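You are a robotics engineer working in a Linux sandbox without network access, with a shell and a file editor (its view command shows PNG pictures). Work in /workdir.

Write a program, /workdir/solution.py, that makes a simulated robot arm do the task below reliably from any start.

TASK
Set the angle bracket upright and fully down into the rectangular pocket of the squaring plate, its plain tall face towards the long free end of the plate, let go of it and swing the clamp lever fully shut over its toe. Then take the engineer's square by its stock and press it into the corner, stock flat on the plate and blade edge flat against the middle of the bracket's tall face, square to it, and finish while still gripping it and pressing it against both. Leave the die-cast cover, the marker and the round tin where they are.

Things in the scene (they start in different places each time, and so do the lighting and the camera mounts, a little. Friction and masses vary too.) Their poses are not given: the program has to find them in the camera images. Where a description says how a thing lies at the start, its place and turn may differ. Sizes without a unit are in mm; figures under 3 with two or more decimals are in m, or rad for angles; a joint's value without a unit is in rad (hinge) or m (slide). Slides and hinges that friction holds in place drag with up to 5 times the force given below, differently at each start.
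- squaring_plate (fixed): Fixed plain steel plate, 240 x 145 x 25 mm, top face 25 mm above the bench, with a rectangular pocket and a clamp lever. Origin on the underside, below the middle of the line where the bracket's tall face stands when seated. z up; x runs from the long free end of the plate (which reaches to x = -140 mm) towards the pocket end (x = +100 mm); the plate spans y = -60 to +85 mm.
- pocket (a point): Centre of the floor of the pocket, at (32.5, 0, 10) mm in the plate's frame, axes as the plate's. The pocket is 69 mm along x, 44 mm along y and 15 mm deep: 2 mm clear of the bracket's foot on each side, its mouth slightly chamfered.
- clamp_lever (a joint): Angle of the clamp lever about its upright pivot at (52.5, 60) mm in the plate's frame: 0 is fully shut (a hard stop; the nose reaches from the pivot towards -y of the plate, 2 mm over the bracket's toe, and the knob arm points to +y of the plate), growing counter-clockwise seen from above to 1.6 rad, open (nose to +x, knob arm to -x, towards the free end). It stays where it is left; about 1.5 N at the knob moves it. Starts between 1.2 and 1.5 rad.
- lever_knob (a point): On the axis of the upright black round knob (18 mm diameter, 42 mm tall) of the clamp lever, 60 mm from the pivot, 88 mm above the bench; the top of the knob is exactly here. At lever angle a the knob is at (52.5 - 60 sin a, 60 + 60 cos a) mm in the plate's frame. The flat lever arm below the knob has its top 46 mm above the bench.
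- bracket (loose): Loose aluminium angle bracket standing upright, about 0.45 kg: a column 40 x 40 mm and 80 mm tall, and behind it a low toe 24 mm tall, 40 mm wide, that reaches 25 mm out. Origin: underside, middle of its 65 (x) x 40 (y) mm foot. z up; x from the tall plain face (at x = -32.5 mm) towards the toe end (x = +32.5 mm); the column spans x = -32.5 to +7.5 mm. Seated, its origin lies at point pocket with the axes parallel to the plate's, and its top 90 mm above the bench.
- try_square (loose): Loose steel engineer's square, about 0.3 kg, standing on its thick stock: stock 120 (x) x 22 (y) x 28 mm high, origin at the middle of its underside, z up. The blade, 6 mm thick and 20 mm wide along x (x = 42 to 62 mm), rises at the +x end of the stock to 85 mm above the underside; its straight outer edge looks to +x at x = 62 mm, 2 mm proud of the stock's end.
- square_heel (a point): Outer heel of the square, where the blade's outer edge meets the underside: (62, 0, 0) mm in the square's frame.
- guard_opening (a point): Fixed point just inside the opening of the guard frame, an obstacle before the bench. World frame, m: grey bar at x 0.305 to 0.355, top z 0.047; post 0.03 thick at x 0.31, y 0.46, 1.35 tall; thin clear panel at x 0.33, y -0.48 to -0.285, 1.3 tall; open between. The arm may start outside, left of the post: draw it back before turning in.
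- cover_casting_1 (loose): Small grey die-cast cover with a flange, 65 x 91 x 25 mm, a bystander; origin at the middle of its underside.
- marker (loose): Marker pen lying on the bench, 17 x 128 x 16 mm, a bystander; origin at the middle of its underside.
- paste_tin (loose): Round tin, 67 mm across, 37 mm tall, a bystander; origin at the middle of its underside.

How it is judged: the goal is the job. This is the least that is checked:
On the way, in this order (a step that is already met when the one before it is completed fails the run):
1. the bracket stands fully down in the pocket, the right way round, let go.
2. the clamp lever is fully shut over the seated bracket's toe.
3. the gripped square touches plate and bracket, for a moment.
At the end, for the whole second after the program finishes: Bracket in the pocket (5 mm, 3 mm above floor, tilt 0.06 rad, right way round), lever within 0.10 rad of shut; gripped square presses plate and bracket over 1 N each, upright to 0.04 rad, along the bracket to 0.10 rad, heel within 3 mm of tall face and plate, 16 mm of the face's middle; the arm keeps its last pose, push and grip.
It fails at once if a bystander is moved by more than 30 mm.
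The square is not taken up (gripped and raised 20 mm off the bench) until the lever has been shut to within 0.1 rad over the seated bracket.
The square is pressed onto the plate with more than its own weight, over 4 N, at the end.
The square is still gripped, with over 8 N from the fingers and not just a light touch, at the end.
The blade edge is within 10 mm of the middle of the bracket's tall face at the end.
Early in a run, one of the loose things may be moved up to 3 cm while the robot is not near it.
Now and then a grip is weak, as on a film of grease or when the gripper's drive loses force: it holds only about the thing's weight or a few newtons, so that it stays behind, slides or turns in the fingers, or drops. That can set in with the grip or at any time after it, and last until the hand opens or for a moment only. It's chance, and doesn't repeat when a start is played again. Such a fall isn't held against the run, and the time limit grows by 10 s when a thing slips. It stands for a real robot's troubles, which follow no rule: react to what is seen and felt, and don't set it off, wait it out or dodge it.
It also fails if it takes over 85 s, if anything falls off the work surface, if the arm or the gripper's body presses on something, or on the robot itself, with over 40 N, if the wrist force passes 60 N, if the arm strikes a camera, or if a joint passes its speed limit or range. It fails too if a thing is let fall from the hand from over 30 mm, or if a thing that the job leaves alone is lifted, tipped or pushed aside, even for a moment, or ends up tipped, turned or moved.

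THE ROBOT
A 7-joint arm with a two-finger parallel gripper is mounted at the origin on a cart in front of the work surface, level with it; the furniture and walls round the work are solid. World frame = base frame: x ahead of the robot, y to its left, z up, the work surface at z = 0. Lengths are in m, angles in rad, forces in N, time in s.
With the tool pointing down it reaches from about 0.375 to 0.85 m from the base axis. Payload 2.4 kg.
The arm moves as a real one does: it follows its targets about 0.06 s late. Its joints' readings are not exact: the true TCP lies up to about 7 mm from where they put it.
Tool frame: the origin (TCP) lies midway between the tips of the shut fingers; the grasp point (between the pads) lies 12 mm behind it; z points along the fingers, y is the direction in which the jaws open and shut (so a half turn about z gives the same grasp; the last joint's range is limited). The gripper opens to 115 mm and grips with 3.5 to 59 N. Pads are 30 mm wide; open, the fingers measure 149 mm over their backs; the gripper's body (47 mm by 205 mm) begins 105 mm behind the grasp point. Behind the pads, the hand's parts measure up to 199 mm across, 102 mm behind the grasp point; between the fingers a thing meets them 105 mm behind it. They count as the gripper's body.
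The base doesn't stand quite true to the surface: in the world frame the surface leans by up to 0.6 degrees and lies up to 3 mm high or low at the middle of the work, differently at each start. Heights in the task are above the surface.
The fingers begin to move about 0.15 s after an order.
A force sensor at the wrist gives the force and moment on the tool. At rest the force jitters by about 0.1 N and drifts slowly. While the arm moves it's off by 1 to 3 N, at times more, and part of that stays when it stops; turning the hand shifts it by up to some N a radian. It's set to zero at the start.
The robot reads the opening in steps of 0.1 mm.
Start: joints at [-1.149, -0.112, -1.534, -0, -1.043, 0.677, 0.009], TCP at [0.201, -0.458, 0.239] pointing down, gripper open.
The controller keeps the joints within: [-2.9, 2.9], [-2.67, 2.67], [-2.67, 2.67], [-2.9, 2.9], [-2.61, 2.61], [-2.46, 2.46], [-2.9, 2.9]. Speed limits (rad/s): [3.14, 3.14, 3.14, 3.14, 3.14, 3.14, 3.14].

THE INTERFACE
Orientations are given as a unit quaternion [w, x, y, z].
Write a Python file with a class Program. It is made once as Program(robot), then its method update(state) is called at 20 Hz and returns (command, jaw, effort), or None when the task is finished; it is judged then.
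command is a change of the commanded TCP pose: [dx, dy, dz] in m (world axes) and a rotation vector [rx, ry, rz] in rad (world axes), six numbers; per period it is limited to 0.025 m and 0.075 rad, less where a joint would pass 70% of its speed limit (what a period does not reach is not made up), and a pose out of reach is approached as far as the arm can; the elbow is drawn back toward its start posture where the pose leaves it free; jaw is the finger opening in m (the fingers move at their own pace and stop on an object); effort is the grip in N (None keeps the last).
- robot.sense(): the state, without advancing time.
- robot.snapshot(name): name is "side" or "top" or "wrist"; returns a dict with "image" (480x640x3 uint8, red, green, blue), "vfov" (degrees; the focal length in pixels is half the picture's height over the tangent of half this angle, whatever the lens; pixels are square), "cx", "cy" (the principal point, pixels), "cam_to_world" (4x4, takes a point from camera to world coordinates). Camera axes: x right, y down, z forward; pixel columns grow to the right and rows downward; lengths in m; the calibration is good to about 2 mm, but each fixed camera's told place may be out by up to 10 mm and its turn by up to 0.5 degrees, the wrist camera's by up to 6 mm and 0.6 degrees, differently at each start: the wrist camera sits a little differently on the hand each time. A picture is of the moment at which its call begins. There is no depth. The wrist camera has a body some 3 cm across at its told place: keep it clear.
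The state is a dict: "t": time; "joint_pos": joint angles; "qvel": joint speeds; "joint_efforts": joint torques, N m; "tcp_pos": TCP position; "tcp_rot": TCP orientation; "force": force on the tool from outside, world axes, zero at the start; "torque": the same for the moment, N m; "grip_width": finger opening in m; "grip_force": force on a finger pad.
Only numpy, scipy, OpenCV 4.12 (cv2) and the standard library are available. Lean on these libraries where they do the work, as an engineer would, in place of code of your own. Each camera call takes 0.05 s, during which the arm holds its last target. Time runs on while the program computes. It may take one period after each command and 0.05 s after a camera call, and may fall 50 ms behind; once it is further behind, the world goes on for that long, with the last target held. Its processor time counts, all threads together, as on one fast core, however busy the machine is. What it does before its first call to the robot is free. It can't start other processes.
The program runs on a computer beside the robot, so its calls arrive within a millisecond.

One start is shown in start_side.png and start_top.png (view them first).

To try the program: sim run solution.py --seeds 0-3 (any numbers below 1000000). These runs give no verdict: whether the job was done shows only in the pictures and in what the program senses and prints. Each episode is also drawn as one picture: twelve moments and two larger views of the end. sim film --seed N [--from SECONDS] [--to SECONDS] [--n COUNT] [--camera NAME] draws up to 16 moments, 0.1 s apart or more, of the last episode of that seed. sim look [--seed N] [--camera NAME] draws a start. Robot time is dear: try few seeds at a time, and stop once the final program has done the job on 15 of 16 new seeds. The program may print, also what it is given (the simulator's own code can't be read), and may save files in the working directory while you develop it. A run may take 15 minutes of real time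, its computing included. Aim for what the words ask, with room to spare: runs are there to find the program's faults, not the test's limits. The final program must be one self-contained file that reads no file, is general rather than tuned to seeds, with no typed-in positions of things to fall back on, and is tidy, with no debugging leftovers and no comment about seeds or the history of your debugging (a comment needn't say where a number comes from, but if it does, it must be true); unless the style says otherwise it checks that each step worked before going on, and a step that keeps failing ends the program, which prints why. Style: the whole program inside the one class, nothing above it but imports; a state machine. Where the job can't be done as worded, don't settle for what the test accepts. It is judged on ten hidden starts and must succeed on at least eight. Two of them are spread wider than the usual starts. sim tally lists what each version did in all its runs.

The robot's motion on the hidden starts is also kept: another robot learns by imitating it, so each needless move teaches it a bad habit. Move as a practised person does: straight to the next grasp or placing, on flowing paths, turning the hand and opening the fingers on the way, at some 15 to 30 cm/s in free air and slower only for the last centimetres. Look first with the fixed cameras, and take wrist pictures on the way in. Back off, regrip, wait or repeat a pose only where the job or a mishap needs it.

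View /workdir/start_side.png

View /workdir/start_top.png

```bash
cd /workdir; ls -la; sim --help; sim run --help; sim look --help; sim film --help; nproc; python3 -V; python3 -c "import cv2,scipy,numpy;print(cv2.__version__,scipy.__version__,numpy.__version__)"
```

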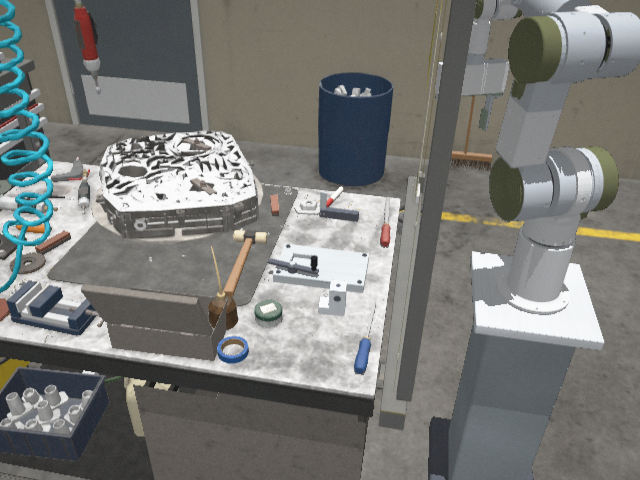

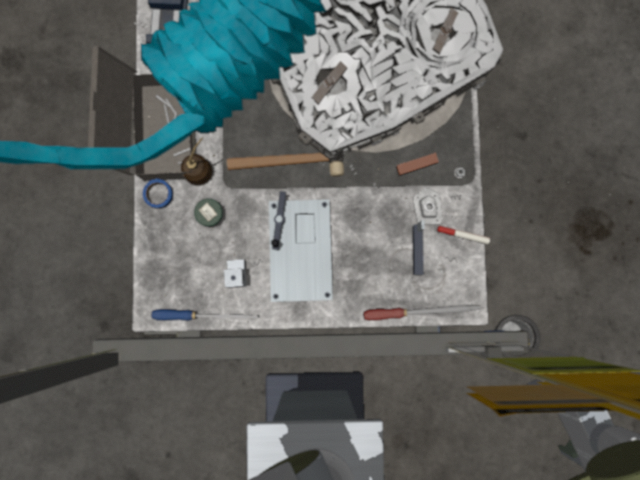

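```text
total 900
drwxr-xr-x  3 agent agent   4096 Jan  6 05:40 .
drwxr-xr-x 23 root  root    4096 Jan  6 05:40 ..
drwxr-xr-x  2 agent agent   4096 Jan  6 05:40 pics
-rw-r--r--  1 agent agent 501826 Jan  1  1970 start_side.png
-rw-r--r--  1 agent agent 404156 Jan  1  1970 start_top.png
usage: sim [-h] {run,look,film,tally} ...

positional arguments:
  {run,look,film,tally}

options:
  -h, --help            show this help message and exit
usage: sim run [-h] [--seeds SEEDS] [--film] program

positional arguments:
  program

options:
  -h, --help     show this help message and exit
  --seeds SEEDS
  --film
usage: sim look [-h] [--seed SEED] [--camera CAMERA]

options:
  -h, --help       show this help message and exit
  --seed SEED
  --camera CAMERA
usage: sim film [-h] [--seed SEED] [--from START] [--to STOP] [--n N]
                [--camera CAMERA]

options:
  -h, --help       show this help message and exit
  --seed SEED
  --from START
  --to STOP
  --n N
  --camera CAMERA
4
Python 3.13.15
4.12.0 1.16.1 2.3.5
```

```bash
cd /workdir; for s in 0 1 2; do sim look --seed $s; done; sim look --seed 0 --camera wrist; ls pics; sim tally
```

```text
picture: /workdir/pics/look_1.png
picture: /workdir/pics/look_2.png
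picture: /workdir/pics/look_3.png
picture: /workdir/pics/look_4.png
look_1.png
look_2.png
look_3.png
look_4.png
no runs yet
```

View /workdir/pics/look_1.png

View /workdir/pics/look_2.png

View /workdir/pics/look_4.png

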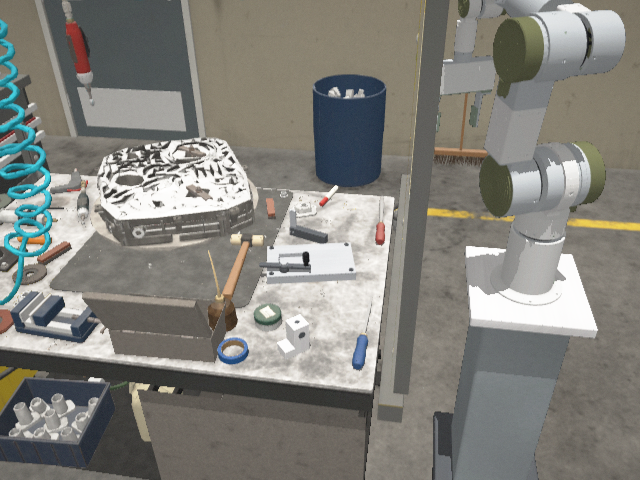

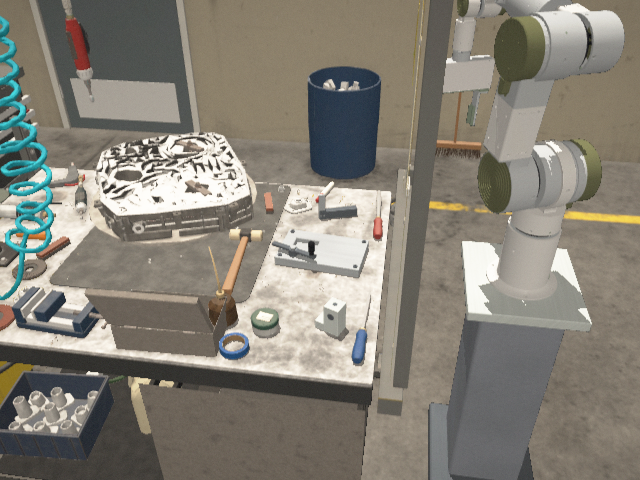

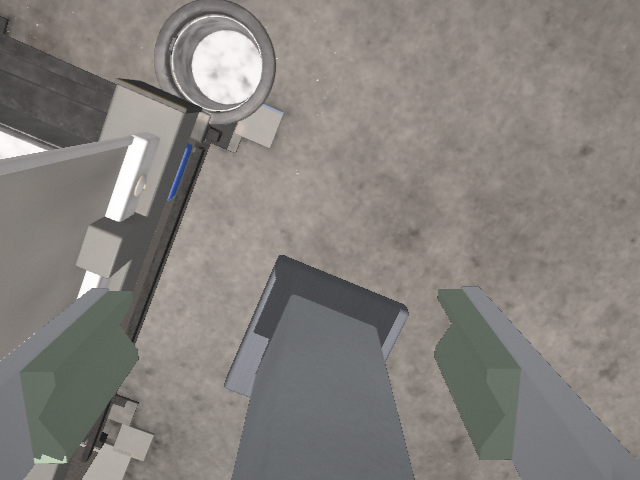

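```bash
cd /workdir; mkdir -p data dev; cat > dev/probe.py <<'E'
import numpy as np, pickle, os, time
class Program:
    def __init__(s, robot):
        s.r=robot
    def update(s, st):
        d={n:s.r.snapshot(n) for n in ('top','side','wrist')}
        d['state']=st
        k=len(os.listdir('/workdir/data'))
        pickle.dump(d,open('/workdir/data/p_%d.pkl'%time.time_ns(),'wb'))
        np.set_printoptions(precision=4,suppress=True)
        print(st)
        for n in ('top','side','wrist'): print(n,{k:v for k,v in d[n].items() if k!='image'})
        return None
E
time sim run dev/probe.py --seeds 0-1; ls data pics
```

```text
seed 0: ran (1.45 s)
  peaks (forces smoothed over 0.04 s; joint_speed as a share of its limit): {'wrist_N': 0.09, 'joint_speed': 0.0}
  printed:
    {'t': 0.0, 'joint_pos': array([-1.1492, -0.1064, -1.5337,  0.    , -1.0457,  0.6769,  0.0088]), 'qvel': array([-0.0004,  0.0001,  0.0007,  0.0005,  0.0014,  0.0005,  0.0001]), 'joint_efforts': array([ -0.1457, -33.918 ,  48.4842,  -4.1117,   2.9403,   0.028 ,
             0.0304]), 'tcp_pos': array([ 0.1999, -0.4563,  0.2355]), 'tcp_rot': array([-0.0035,  0.5472,  0.837 ,  0.0023]), 'force': array([0., 0., 0.]), 'torque': array([-0.0026, -0.0017, -0.0039]), 'grip_force': 0.0, 'grip_width': 0.11529199999999999}
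    top {'vfov': 45.5820799542975, 'cx': 319.1564603455854, 'cy': 244.290616904885, 'cam_to_world': array([[-0.0002, -0.993 ,  0.118 ,  0.4314],
           [-1.    ,  0.0007,  0.0039,  0.0069],
           [-0.004 , -0.118 , -0.993 ,  1.3901],
           [ 0.    ,  0.    ,  0.    ,  1.    ]])}
    side {'vfov': 45.04070790483432, 'cx': 316.5624238577624, 'cy': 234.84750773770702, 'cam_to_world': array([[-0.9858, -0.086 ,  0.144 ,  0.334 ],
           [-0.1674,  0.5533, -0.816 ,  1.2879],
           [-0.0095, -0.8285, -0.5599,  0.9711],
           [ 0.    ,  0.    ,  0.    ,  1.    ]])}
    wrist {'vfov': 48.17439742221967, 'cx': 323.6802845197398, 'cy': 239.47095433291543, 'cam_to_world': array([[-0.9168, -0.385 , -0.1064,  0.2187],
           [-0.3994,  0.8831,  0.2462, -0.538 ],
           [-0.0008,  0.2682, -0.9634,  0.4279],
           [ 0.    ,  0.    ,  0.    ,  1.    ]])}
seed 1: ran (1.45 s)
  peaks (forces smoothed over 0.04 s; joint_speed as a share of its limit): {'wrist_N': 1.24, 'joint_speed': 0.01}
  printed:
    {'t': 0.0, 'joint_pos': array([-1.1493, -0.1067, -1.5442,  0.0013, -1.0455,  0.6768,  0.0088]), 'qvel': array([-0.0034,  0.0195, -0.0244,  0.0038, -0.0101,  0.0054,  0.    ]), 'joint_efforts': array([  0.2157, -33.6504,  39.1112,  -1.6308,   2.8173,   0.0792,
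             0.03  ]), 'tcp_pos': array([ 0.1987, -0.4523,  0.2301]), 'tcp_rot': array([-0.0073,  0.5471,  0.837 ,  0.0055]), 'force': array([0., 0., 0.]), 'torque': array([ 0.0038, -0.0088,  0.0026]), 'grip_force': 0.0, 'grip_width': 0.11529199999999999}
    top {'vfov': 45.5820799542975, 'cx': 319.1564603455854, 'cy': 244.290616904885, 'cam_to_world': array([[-0.0191, -0.9961,  0.0858,  0.4374],
           [-0.9998,  0.0188, -0.0045,  0.0062],
           [ 0.0029, -0.0859, -0.9963,  1.3807],
           [ 0.    ,  0.    ,  0.    ,  1.    ]])}
    side {'vfov': 45.04070790483432, 'cx': 316.5624238577624, 'cy': 234.84750773770702, 'cam_to_world': array([[-0.9883, -0.0888,  0.1238,  0.3597],
           [-0.1523,  0.5578, -0.8159,  1.2984],
           [ 0.0034, -0.8252, -0.5648,  0.9858],
           [ 0.    ,  0.    ,  0.    ,  1.    ]])}
    wrist {'vfov': 48.17439742221967, 'cx': 323.6802845197398, 'cy': 239.47095433291543, 'cam_to_world': array([[-0.9167, -0.3842, -0.1097,  0.2181],
           [-0.3995,  0.8801,  0.2567, -0.5357],
           [-0.0021,  0.2791, -0.9602,  0.4209],
           [ 0.    ,  0.    ,  0.    ,  1.    ]])}
2 run
data:
p_1799214070622606984.pkl
p_1799214070683340338.pkl

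pics:
look_1.png
look_2.png
look_3.png
look_4.png

real	0m2.493s
user	0m0.025s
sys	0m0.004s
```

```bash
cd /workdir; sed -i '/print/d' dev/probe.py; rm data/*; for s in $(seq 0 15); do sim run dev/probe.py --seeds $s >/dev/null; mv data/p_*.pkl data/s$s.pkl; done
cat > dev/ortho.py <<'E'
import numpy as np, pickle, cv2, sys
def proj(c,P):
    T=np.linalg.inv(c['cam_to_world']); q=P@T[:3,:3].T+T[:3,3]; f=240/np.tan(np.radians(c['vfov'])/2)
    return np.stack([c['cx']+f*q[...,0]/q[...,2],c['cy']+f*q[...,1]/q[...,2]],-1)
def ortho(c,z=0,res=0.002):
    X,Y=np.meshgrid(np.arange(0.85,0.3,-res),np.arange(0.45,-0.45,-res),indexing='ij')
    uv=proj(c,np.stack([X,Y,X*0+z],-1)).astype('f4')
    return cv2.remap(c['image'],uv[...,0],uv[...,1],cv2.INTER_CUBIC)
if __name__=='__main__':
    ims=[ortho(pickle.load(open(f'data/s{s}.pkl','rb'))['top']) for s in range(16)]
    cv2.imwrite('pics/a.png',np.vstack([np.hstack(ims[i*4:i*4+4]) for i in range(4)])[...,::-1])
    print(set(np.round(pickle.load(open(f'data/s{s}.pkl','rb'))['state']['tcp_pos'][1],2) for s in range(16)))
E
python3 dev/ortho.py; sim film --seed 0 --n 1; sim look --camera foo
```

View /workdir/pics/a.png

```text
{np.float64(-0.46), np.float64(-0.45)}
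picture: /workdir/pics/part_0_0.png
refused: cameras: side, top, wrist
```

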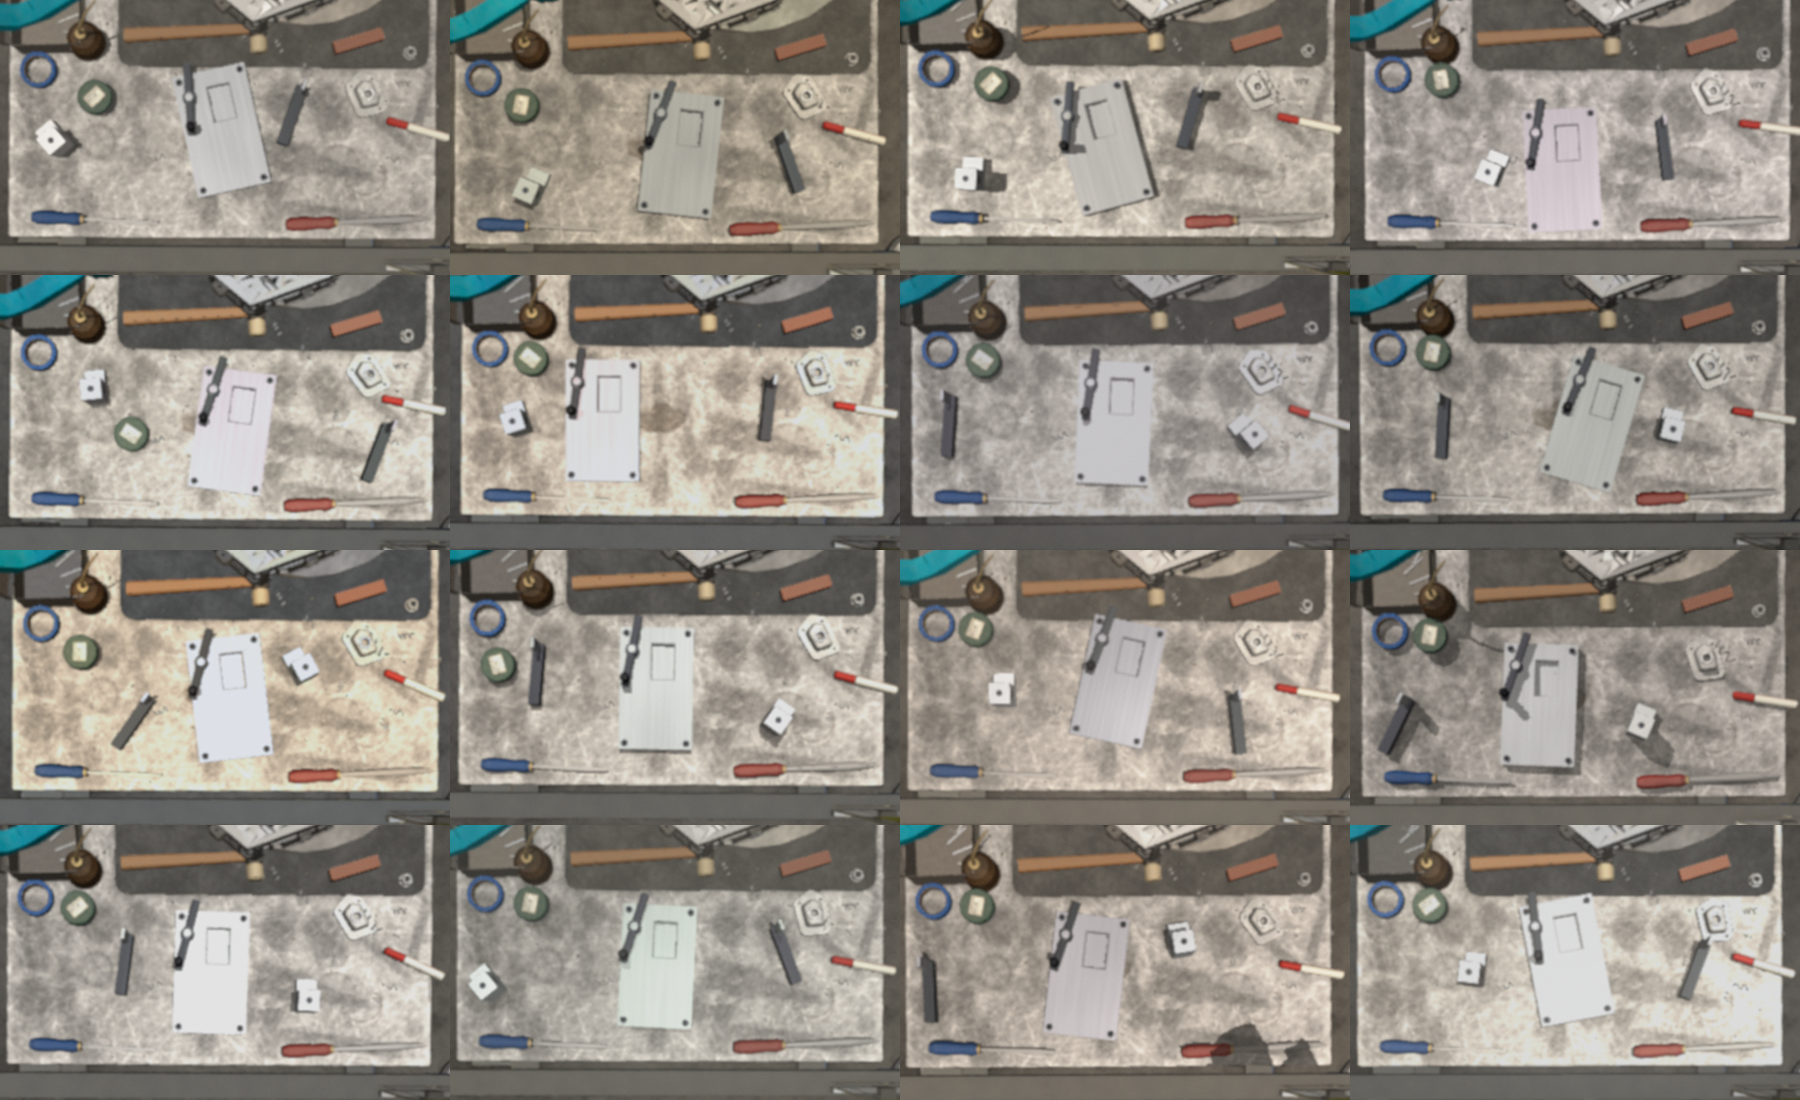

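```bash
cd /workdir; cat > dev/z.py <<'E'
import numpy as np, pickle, cv2
r=[]
for s in (0,6,11,15):
    d=pickle.load(open(f'data/s{s}.pkl','rb'))
    a=cv2.resize(d['top']['image'][160:340,120:500],None,fx=2.6,fy=2.6,interpolation=cv2.INTER_CUBIC)
    b=cv2.resize(d['side']['image'][180:380,200:420],(515,468),interpolation=cv2.INTER_CUBIC)
    r.append(np.hstack([a,b]))
cv2.imwrite('pics/a.png',np.vstack(r)[...,::-1])
E
python3 dev/z.py
```

View /workdir/pics/a.png

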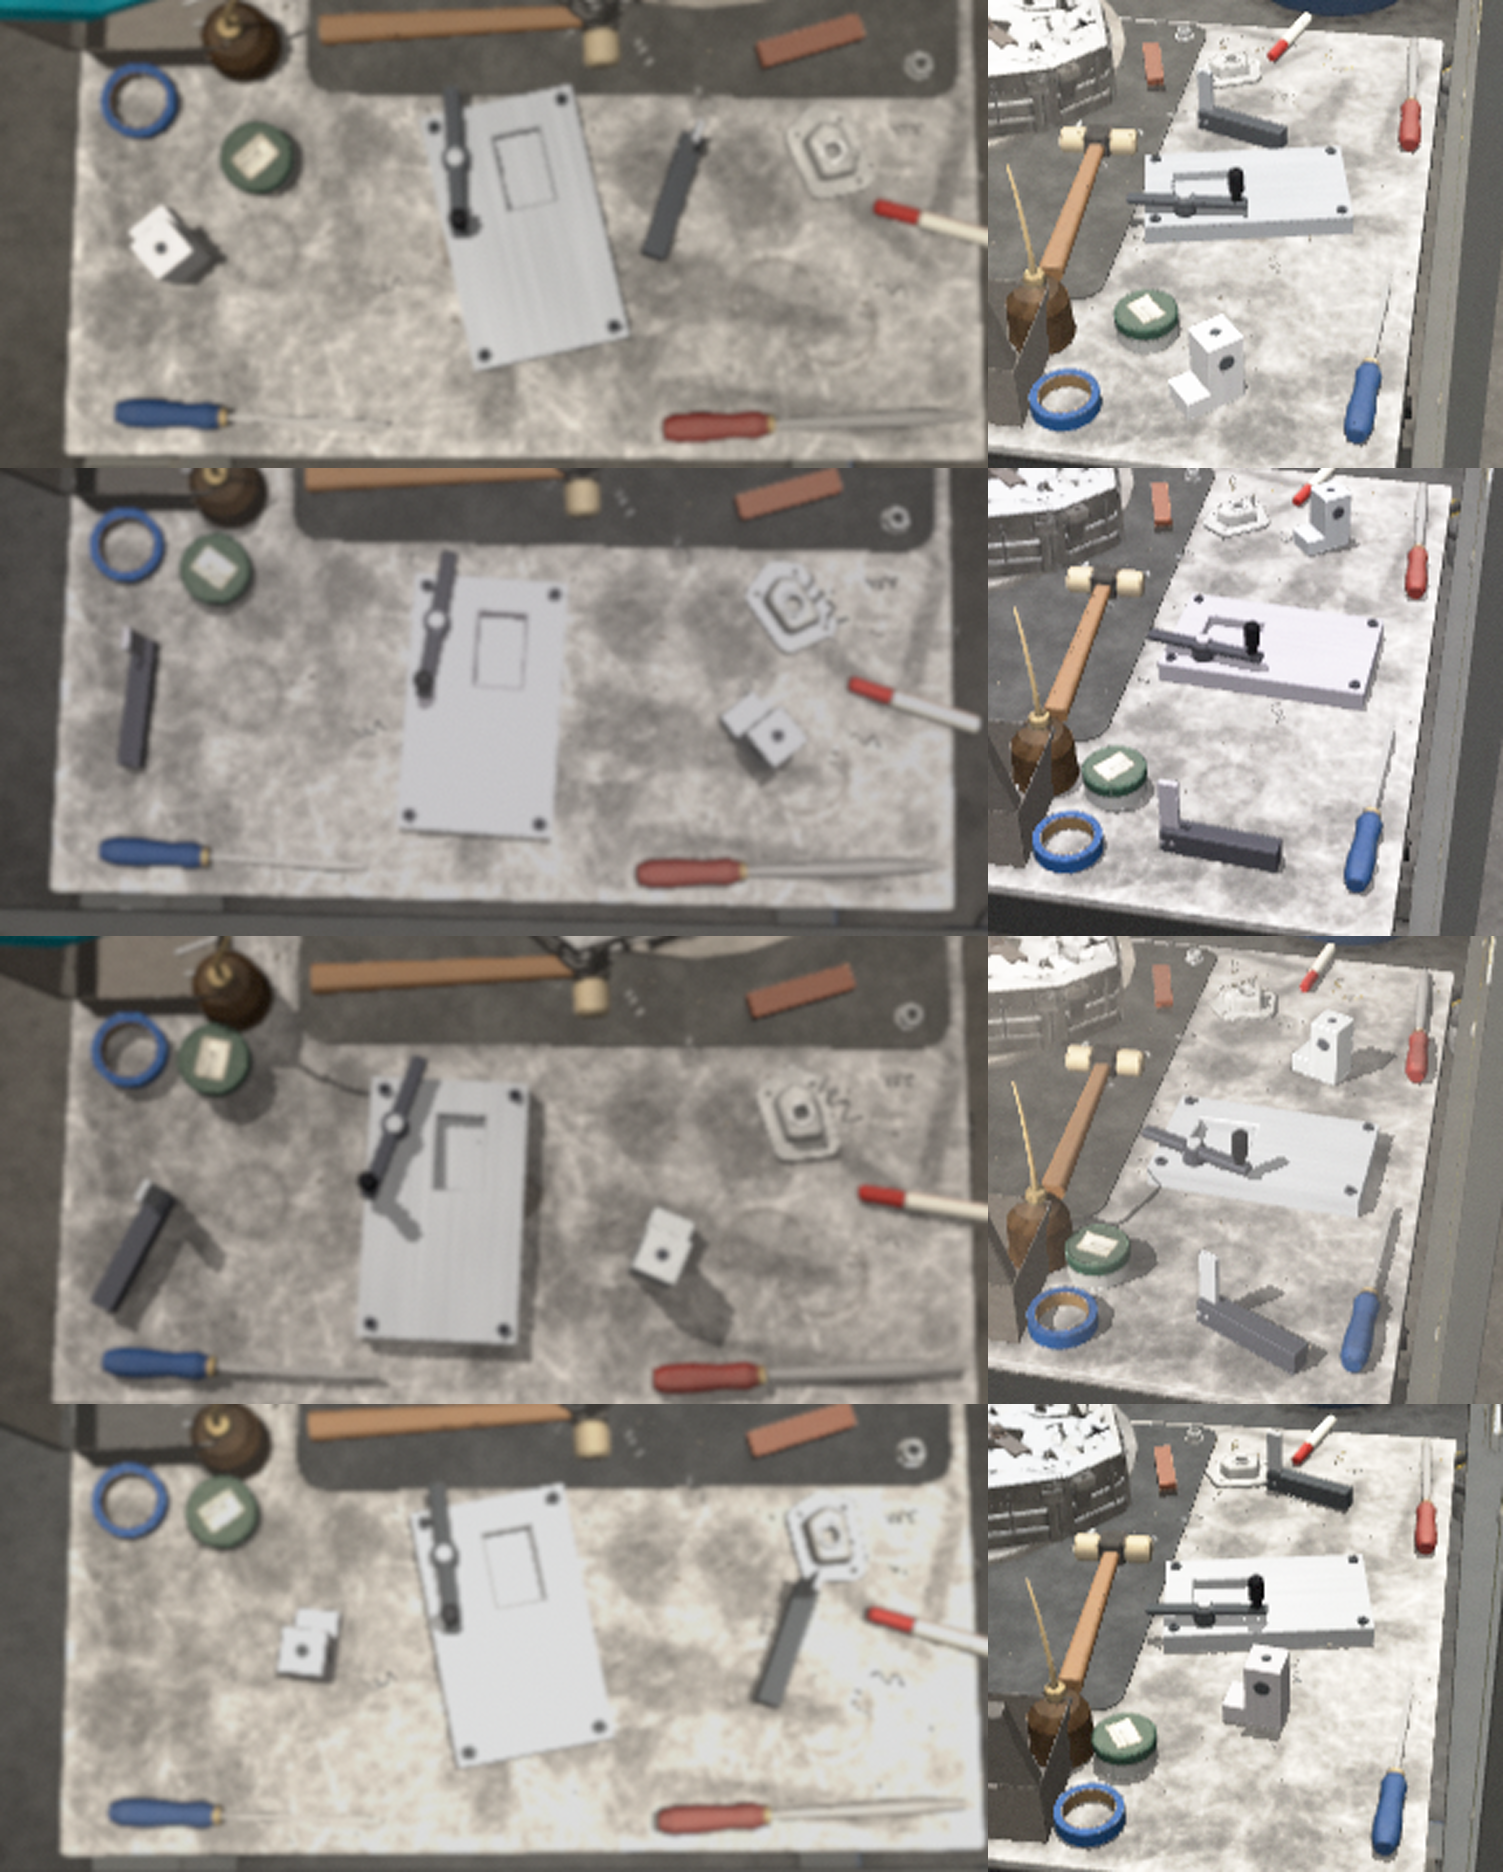

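```bash
cd /workdir; cat > dev/kin.py <<'E'
import numpy as np, pickle
class Program:
    def __init__(s, robot):
        s.r=robot; s.g=s.run(); s.log=[]; s.pics=[]
    def run(s):
        rad=np.array([0.401,-0.916,0]); tan=np.array([.916,.401,0]); z=np.array([0,0,1.])
        def mv(d,r,n,j=0.115):
            for i in range(n):
                w=(np.cos(np.pi*i/n)-np.cos(np.pi*(i+1)/n))/2
                yield np.r_[d*w,r*w],j,20
            for i in range(5): yield np.zeros(6),j,20
        o=np.zeros(3)
        yield from mv(-rad*.1+z*.03,o,15,0.06); s.pics.append((s.r.snapshot('wrist'),s.st))
        yield from mv(-rad*.1,o,20,0.04); s.pics.append((s.r.snapshot('wrist'),s.st)); s.pics.append((s.r.snapshot('side'),s.st))
        yield from mv(rad*.08-tan*.06,z*.6,15,0.0); s.pics.append((s.r.snapshot('wrist'),s.st))
        yield from mv(z*.1,rad*.3-z*.6,15)
        yield from mv(-z*.1,tan*.3-rad*.3,15)
    def update(s, st):
        s.st=st; s.log.append(st)
        c=next(s.g,None)
        if c is None: pickle.dump((s.log,s.pics),open('/workdir/data/kin.pkl','wb'))
        return c
E
sim run dev/kin.py --seeds 0; python3 - <<'E'
import pickle,numpy as np,cv2
np.set_printoptions(precision=3,suppress=True,linewidth=200)
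L,P=pickle.load(open('data/kin.pkl','rb'))
for s in L[::2]: print('%.2f'%s['t'],s['joint_pos'],s['tcp_pos'],'%.3f'%np.hypot(*s['tcp_pos'][:2]),s['tcp_rot'],s['force'].round(1),round(s['grip_width'],4))
cv2.imwrite('pics/a.png',np.vstack([np.hstack([p[0]['image'] for p in P[:2]]),np.hstack([p[0]['image'] for p in P[2:]])])[...,::-1])
E
```

View /workdir/pics/a.png

```text
seed 0: ran (6.75 s)
  peaks (forces smoothed over 0.04 s; joint_speed as a share of its limit): {'wrist_N': 1.76, 'joint_speed': 0.5}
seed 0 drawn, picture: /workdir/pics/film_19_0.png
1 run
0.00 [-1.149 -0.106 -1.534  0.    -1.046  0.677  0.009] [ 0.2   -0.456  0.235] 0.498 [-0.003  0.547  0.837  0.002] [0. 0. 0.] 0.1153
0.10 [-1.149 -0.107 -1.534  0.    -1.046  0.677  0.009] [ 0.2   -0.456  0.236] 0.498 [-0.003  0.547  0.837  0.002] [ 0.2 -0.6 -0.8] 0.1153
0.20 [-1.149 -0.129 -1.545  0.    -1.054  0.675  0.009] [ 0.197 -0.451  0.24 ] 0.492 [-0.002  0.547  0.837  0.001] [-0.3  0.1  0.1] 0.1126
0.30 [-1.149 -0.174 -1.571 -0.    -1.076  0.671  0.009] [ 0.191 -0.437  0.246] 0.477 [-0.001  0.547  0.837  0.   ] [-0.2 -0.3  0.4] 0.1018
0.40 [-1.149 -0.231 -1.604  0.    -1.103  0.666  0.009] [ 0.183 -0.418  0.253] 0.457 [-0.     0.547  0.837  0.   ] [-1.1 -0.1  0.5] 0.0897
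0.50 [-1.149 -0.29  -1.635 -0.    -1.133  0.663  0.009] [ 0.174 -0.399  0.26 ] 0.436 [ 0.     0.547  0.837 -0.   ] [-0.3  0.5  0.5] 0.0773
0.60 [-1.149 -0.342 -1.661 -0.    -1.159  0.661  0.01 ] [ 0.167 -0.383  0.267] 0.418 [ 0.001  0.548  0.837 -0.001] [-1.2  0.6  0. ] 0.065
0.70 [-1.149 -0.378 -1.678 -0.    -1.178  0.66   0.01 ] [ 0.162 -0.371  0.271] 0.405 [ 0.002  0.548  0.837 -0.001] [-1.2  1.   0.3] 0.0607
0.80 [-1.149 -0.391 -1.685 -0.    -1.184  0.658  0.01 ] [ 0.16  -0.368  0.272] 0.401 [ 0.002  0.548  0.837 -0.001] [-0.5  0.9  0.4] 0.0601
0.90 [-1.149 -0.39  -1.688  0.    -1.184  0.656  0.011] [ 0.16  -0.367  0.27 ] 0.400 [ 0.001  0.548  0.837 -0.001] [-0.4 -0.  -1. ] 0.0599
1.00 [-1.148 -0.39  -1.688 -0.    -1.184  0.656  0.011] [ 0.16  -0.367  0.27 ] 0.401 [ 0.002  0.548  0.837 -0.001] [ 0.2 -0.3  0. ] 0.0599
1.15 [-1.147 -0.39  -1.689 -0.    -1.184  0.655  0.011] [ 0.16  -0.367  0.269] 0.400 [ 0.001  0.547  0.837 -0.001] [ 0.3 -0.4  0.4] 0.0599
1.25 [-1.147 -0.397 -1.7    0.    -1.191  0.652  0.011] [ 0.158 -0.362  0.266] 0.395 [-0.002  0.547  0.837  0.001] [-0.1 -0.5 -0.9] 0.0573
1.35 [-1.147 -0.424 -1.717 -0.    -1.205  0.649  0.011] [ 0.154 -0.353  0.267] 0.385 [-0.002  0.547  0.837  0.001] [-0.3  0.2 -1.2] 0.0466
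1.45 [-1.146 -0.462 -1.739 -0.    -1.223  0.643  0.012] [ 0.15  -0.342  0.268] 0.373 [-0.001  0.547  0.837  0.001] [ 0.  -1.2 -0. ] 0.0408
1.55 [-1.146 -0.505 -1.766 -0.    -1.244  0.638  0.012] [ 0.144 -0.328  0.268] 0.358 [-0.001  0.547  0.837  0.   ] [-0.2  0.6  0.1] 0.0401
1.65 [-1.145 -0.55  -1.793 -0.    -1.268  0.632  0.013] [ 0.137 -0.313  0.269] 0.342 [-0.     0.547  0.837  0.   ] [0.2 0.7 0.8] 0.04
1.75 [-1.144 -0.594 -1.817 -0.    -1.291  0.628  0.013] [ 0.131 -0.3    0.269] 0.327 [-0.     0.547  0.837  0.   ] [-0.2  1.  -0.4] 0.04
1.85 [-1.144 -0.632 -1.837 -0.    -1.311  0.624  0.014] [ 0.126 -0.288  0.269] 0.314 [ 0.     0.547  0.837 -0.   ] [ 0.3  0.2 -0.5] 0.04
1.95 [-1.143 -0.659 -1.851 -0.    -1.326  0.622  0.014] [ 0.122 -0.28   0.269] 0.305 [ 0.001  0.547  0.837 -0.   ] [ 0.6  0.6 -0.4] 0.04
2.05 [-1.143 -0.673 -1.859 -0.    -1.334  0.62   0.015] [ 0.121 -0.275  0.269] 0.300 [ 0.001  0.547  0.837 -0.   ] [ 0.2  0.7 -0.2] 0.04
2.15 [-1.143 -0.674 -1.86  -0.    -1.335  0.619  0.015] [ 0.12  -0.275  0.269] 0.300 [ 0.001  0.547  0.837 -0.   ] [-0.1 -0.  -0.6] 0.04
2.25 [-1.143 -0.674 -1.86  -0.    -1.335  0.618  0.015] [ 0.121 -0.275  0.269] 0.300 [ 0.001  0.547  0.837 -0.001] [ 0.  -0.1  0.2] 0.04
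2.45 [-1.143 -0.674 -1.86  -0.    -1.336  0.618  0.015] [ 0.12  -0.275  0.269] 0.300 [ 0.001  0.547  0.837 -0.001] [-0.1  0.3 -0.1] 0.04
2.55 [-1.147 -0.666 -1.858  0.    -1.335  0.619 -0.022] [ 0.12  -0.275  0.267] 0.300 [-0.002  0.533  0.846  0.001] [ 0.1  1.9 -0.2] 0.04
2.65 [-1.169 -0.638 -1.846  0.    -1.321  0.618 -0.117] [ 0.117 -0.287  0.266] 0.310 [-0.002  0.502  0.865  0.002] [0.2 1.  0.1] 0.0323
2.75 [-1.2   -0.595 -1.822  0.    -1.297  0.619 -0.255] [ 0.114 -0.305  0.266] 0.326 [-0.001  0.455  0.89   0.001] [ 0.   1.7 -1.7] 0.0206
2.85 [-1.234 -0.543 -1.794 -0.    -1.271  0.624 -0.41 ] [ 0.109 -0.325  0.265] 0.343 [-0.001  0.401  0.916  0.001] [-1.4 -0.9  0.8] 0.0081
2.95 [-1.264 -0.493 -1.764 -0.    -1.245  0.63  -0.556] [ 0.105 -0.345  0.265] 0.360 [-0.001  0.347  0.938  0.002] [-2.  -0.3  0.6] 0.001
3.05 [-1.285 -0.453 -1.74  -0.    -1.225  0.635 -0.669] [ 0.101 -0.36   0.264] 0.374 [-0.002  0.304  0.953  0.002] [-3.7 -1.9  1. ] 0.0004
3.15 [-1.297 -0.43  -1.725 -0.    -1.214  0.638 -0.73 ] [ 0.099 -0.369  0.264] 0.382 [-0.002  0.28   0.96   0.003] [-3.5 -1.2 -0.4] 0.0004
3.25 [-1.299 -0.427 -1.722  0.    -1.213  0.641 -0.743] [ 0.099 -0.369  0.264] 0.382 [-0.002  0.274  0.962  0.003] [-3.4 -0.3 -0.3] 0.0004
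3.35 [-1.3   -0.427 -1.72  -0.    -1.211  0.643 -0.744] [ 0.098 -0.37   0.265] 0.383 [-0.002  0.274  0.962  0.003] [-3.6 -0.8 -0. ] 0.0004
3.50 [-1.301 -0.427 -1.718  0.    -1.21   0.644 -0.745] [ 0.098 -0.371  0.267] 0.384 [-0.001  0.275  0.962  0.002] [-3.  -0.3 -0.7] 0.0004
3.60 [-1.318 -0.426 -1.709  0.01  -1.211  0.654 -0.731] [ 0.097 -0.371  0.271] 0.383 [0.003 0.288 0.958 0.005] [-4.5  0.2 -3.1] 0.0004
3.70 [-1.364 -0.422 -1.676  0.048 -1.211  0.676 -0.694] [ 0.097 -0.374  0.286] 0.386 [0.02  0.322 0.947 0.012] [-2.7 -1.5  0.3] 0.0081
3.80 [-1.433 -0.411 -1.634  0.104 -1.218  0.708 -0.635] [ 0.097 -0.374  0.304] 0.386 [0.04  0.372 0.927 0.028] [-1.5 -0.4  0.2] 0.02
3.90 [-1.515 -0.401 -1.59   0.17  -1.227  0.742 -0.562] [ 0.096 -0.374  0.325] 0.387 [0.063 0.428 0.9   0.047] [-1.2 -0.7 -1.4] 0.0323
4.00 [-1.593 -0.395 -1.554  0.235 -1.235  0.772 -0.488] [ 0.095 -0.375  0.345] 0.387 [0.086 0.48  0.871 0.065] [-2.1  0.8  0.3] 0.0447
4.10 [-1.655 -0.393 -1.53   0.287 -1.242  0.795 -0.426] [ 0.094 -0.375  0.361] 0.387 [0.103 0.52  0.844 0.078] [-0.  -0.4  1.2] 0.0571
4.20 [-1.69  -0.394 -1.518  0.316 -1.246  0.806 -0.391] [ 0.094 -0.375  0.37 ] 0.387 [0.113 0.541 0.829 0.086] [ 0.2 -0.4  2. ] 0.0694
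4.30 [-1.695 -0.393 -1.517  0.323 -1.248  0.808 -0.383] [ 0.095 -0.374  0.37 ] 0.386 [0.114 0.544 0.826 0.089] [0.5 0.1 0.4] 0.0818
4.40 [-1.695 -0.392 -1.517  0.324 -1.249  0.808 -0.383] [ 0.095 -0.374  0.37 ] 0.386 [0.114 0.544 0.826 0.091] [-0.5  0.   0.3] 0.0943
4.50 [-1.694 -0.39  -1.517  0.325 -1.25   0.809 -0.382] [ 0.096 -0.373  0.37 ] 0.385 [0.114 0.545 0.826 0.092] [-0.3  0.2  0.2] 0.1067
4.60 [-1.673 -0.386 -1.516  0.31  -1.249  0.809 -0.367] [ 0.097 -0.372  0.367] 0.384 [0.106 0.545 0.826 0.092] [0.8 0.5 1.6] 0.114
4.70 [-1.613 -0.371 -1.518  0.258 -1.246  0.805 -0.329] [ 0.097 -0.37   0.356] 0.382 [0.08  0.548 0.828 0.088] [-0.5 -0.8  1.7] 0.1148
4.80 [-1.525 -0.344 -1.523  0.185 -1.235  0.799 -0.273] [ 0.097 -0.37   0.338] 0.383 [0.044 0.552 0.829 0.08 ] [-0.6 -0.6  0.5] 0.115
4.90 [-1.43  -0.305 -1.53   0.108 -1.224  0.796 -0.209] [ 0.098 -0.37   0.317] 0.383 [0.001 0.554 0.829 0.072] [ 0.8 -1.   1.6] 0.115
5.00 [-1.348 -0.258 -1.535  0.042 -1.213  0.795 -0.15 ] [ 0.099 -0.37   0.296] 0.383 [-0.039  0.556  0.828  0.063] [ 1.4 -0.9  0.6] 0.115
5.10 [-1.289 -0.216 -1.539 -0.006 -1.204  0.796 -0.106] [ 0.1   -0.371  0.278] 0.385 [-0.071  0.556  0.826  0.056] [-0.7 -0.2 -1.3] 0.115
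5.20 [-1.258 -0.189 -1.541 -0.03  -1.199  0.799 -0.082] [ 0.101 -0.371  0.268] 0.384 [-0.09   0.556  0.825  0.053] [ 0.8 -1.  -1. ] 0.115
5.30 [-1.254 -0.187 -1.541 -0.037 -1.197  0.801 -0.077] [ 0.099 -0.371  0.267] 0.384 [-0.094  0.557  0.824  0.051] [0.4 0.  0.3] 0.115
5.40 [-1.254 -0.187 -1.541 -0.038 -1.196  0.802 -0.076] [ 0.099 -0.372  0.268] 0.385 [-0.093  0.557  0.823  0.05 ] [ 0.2  0.5 -0. ] 0.115
```

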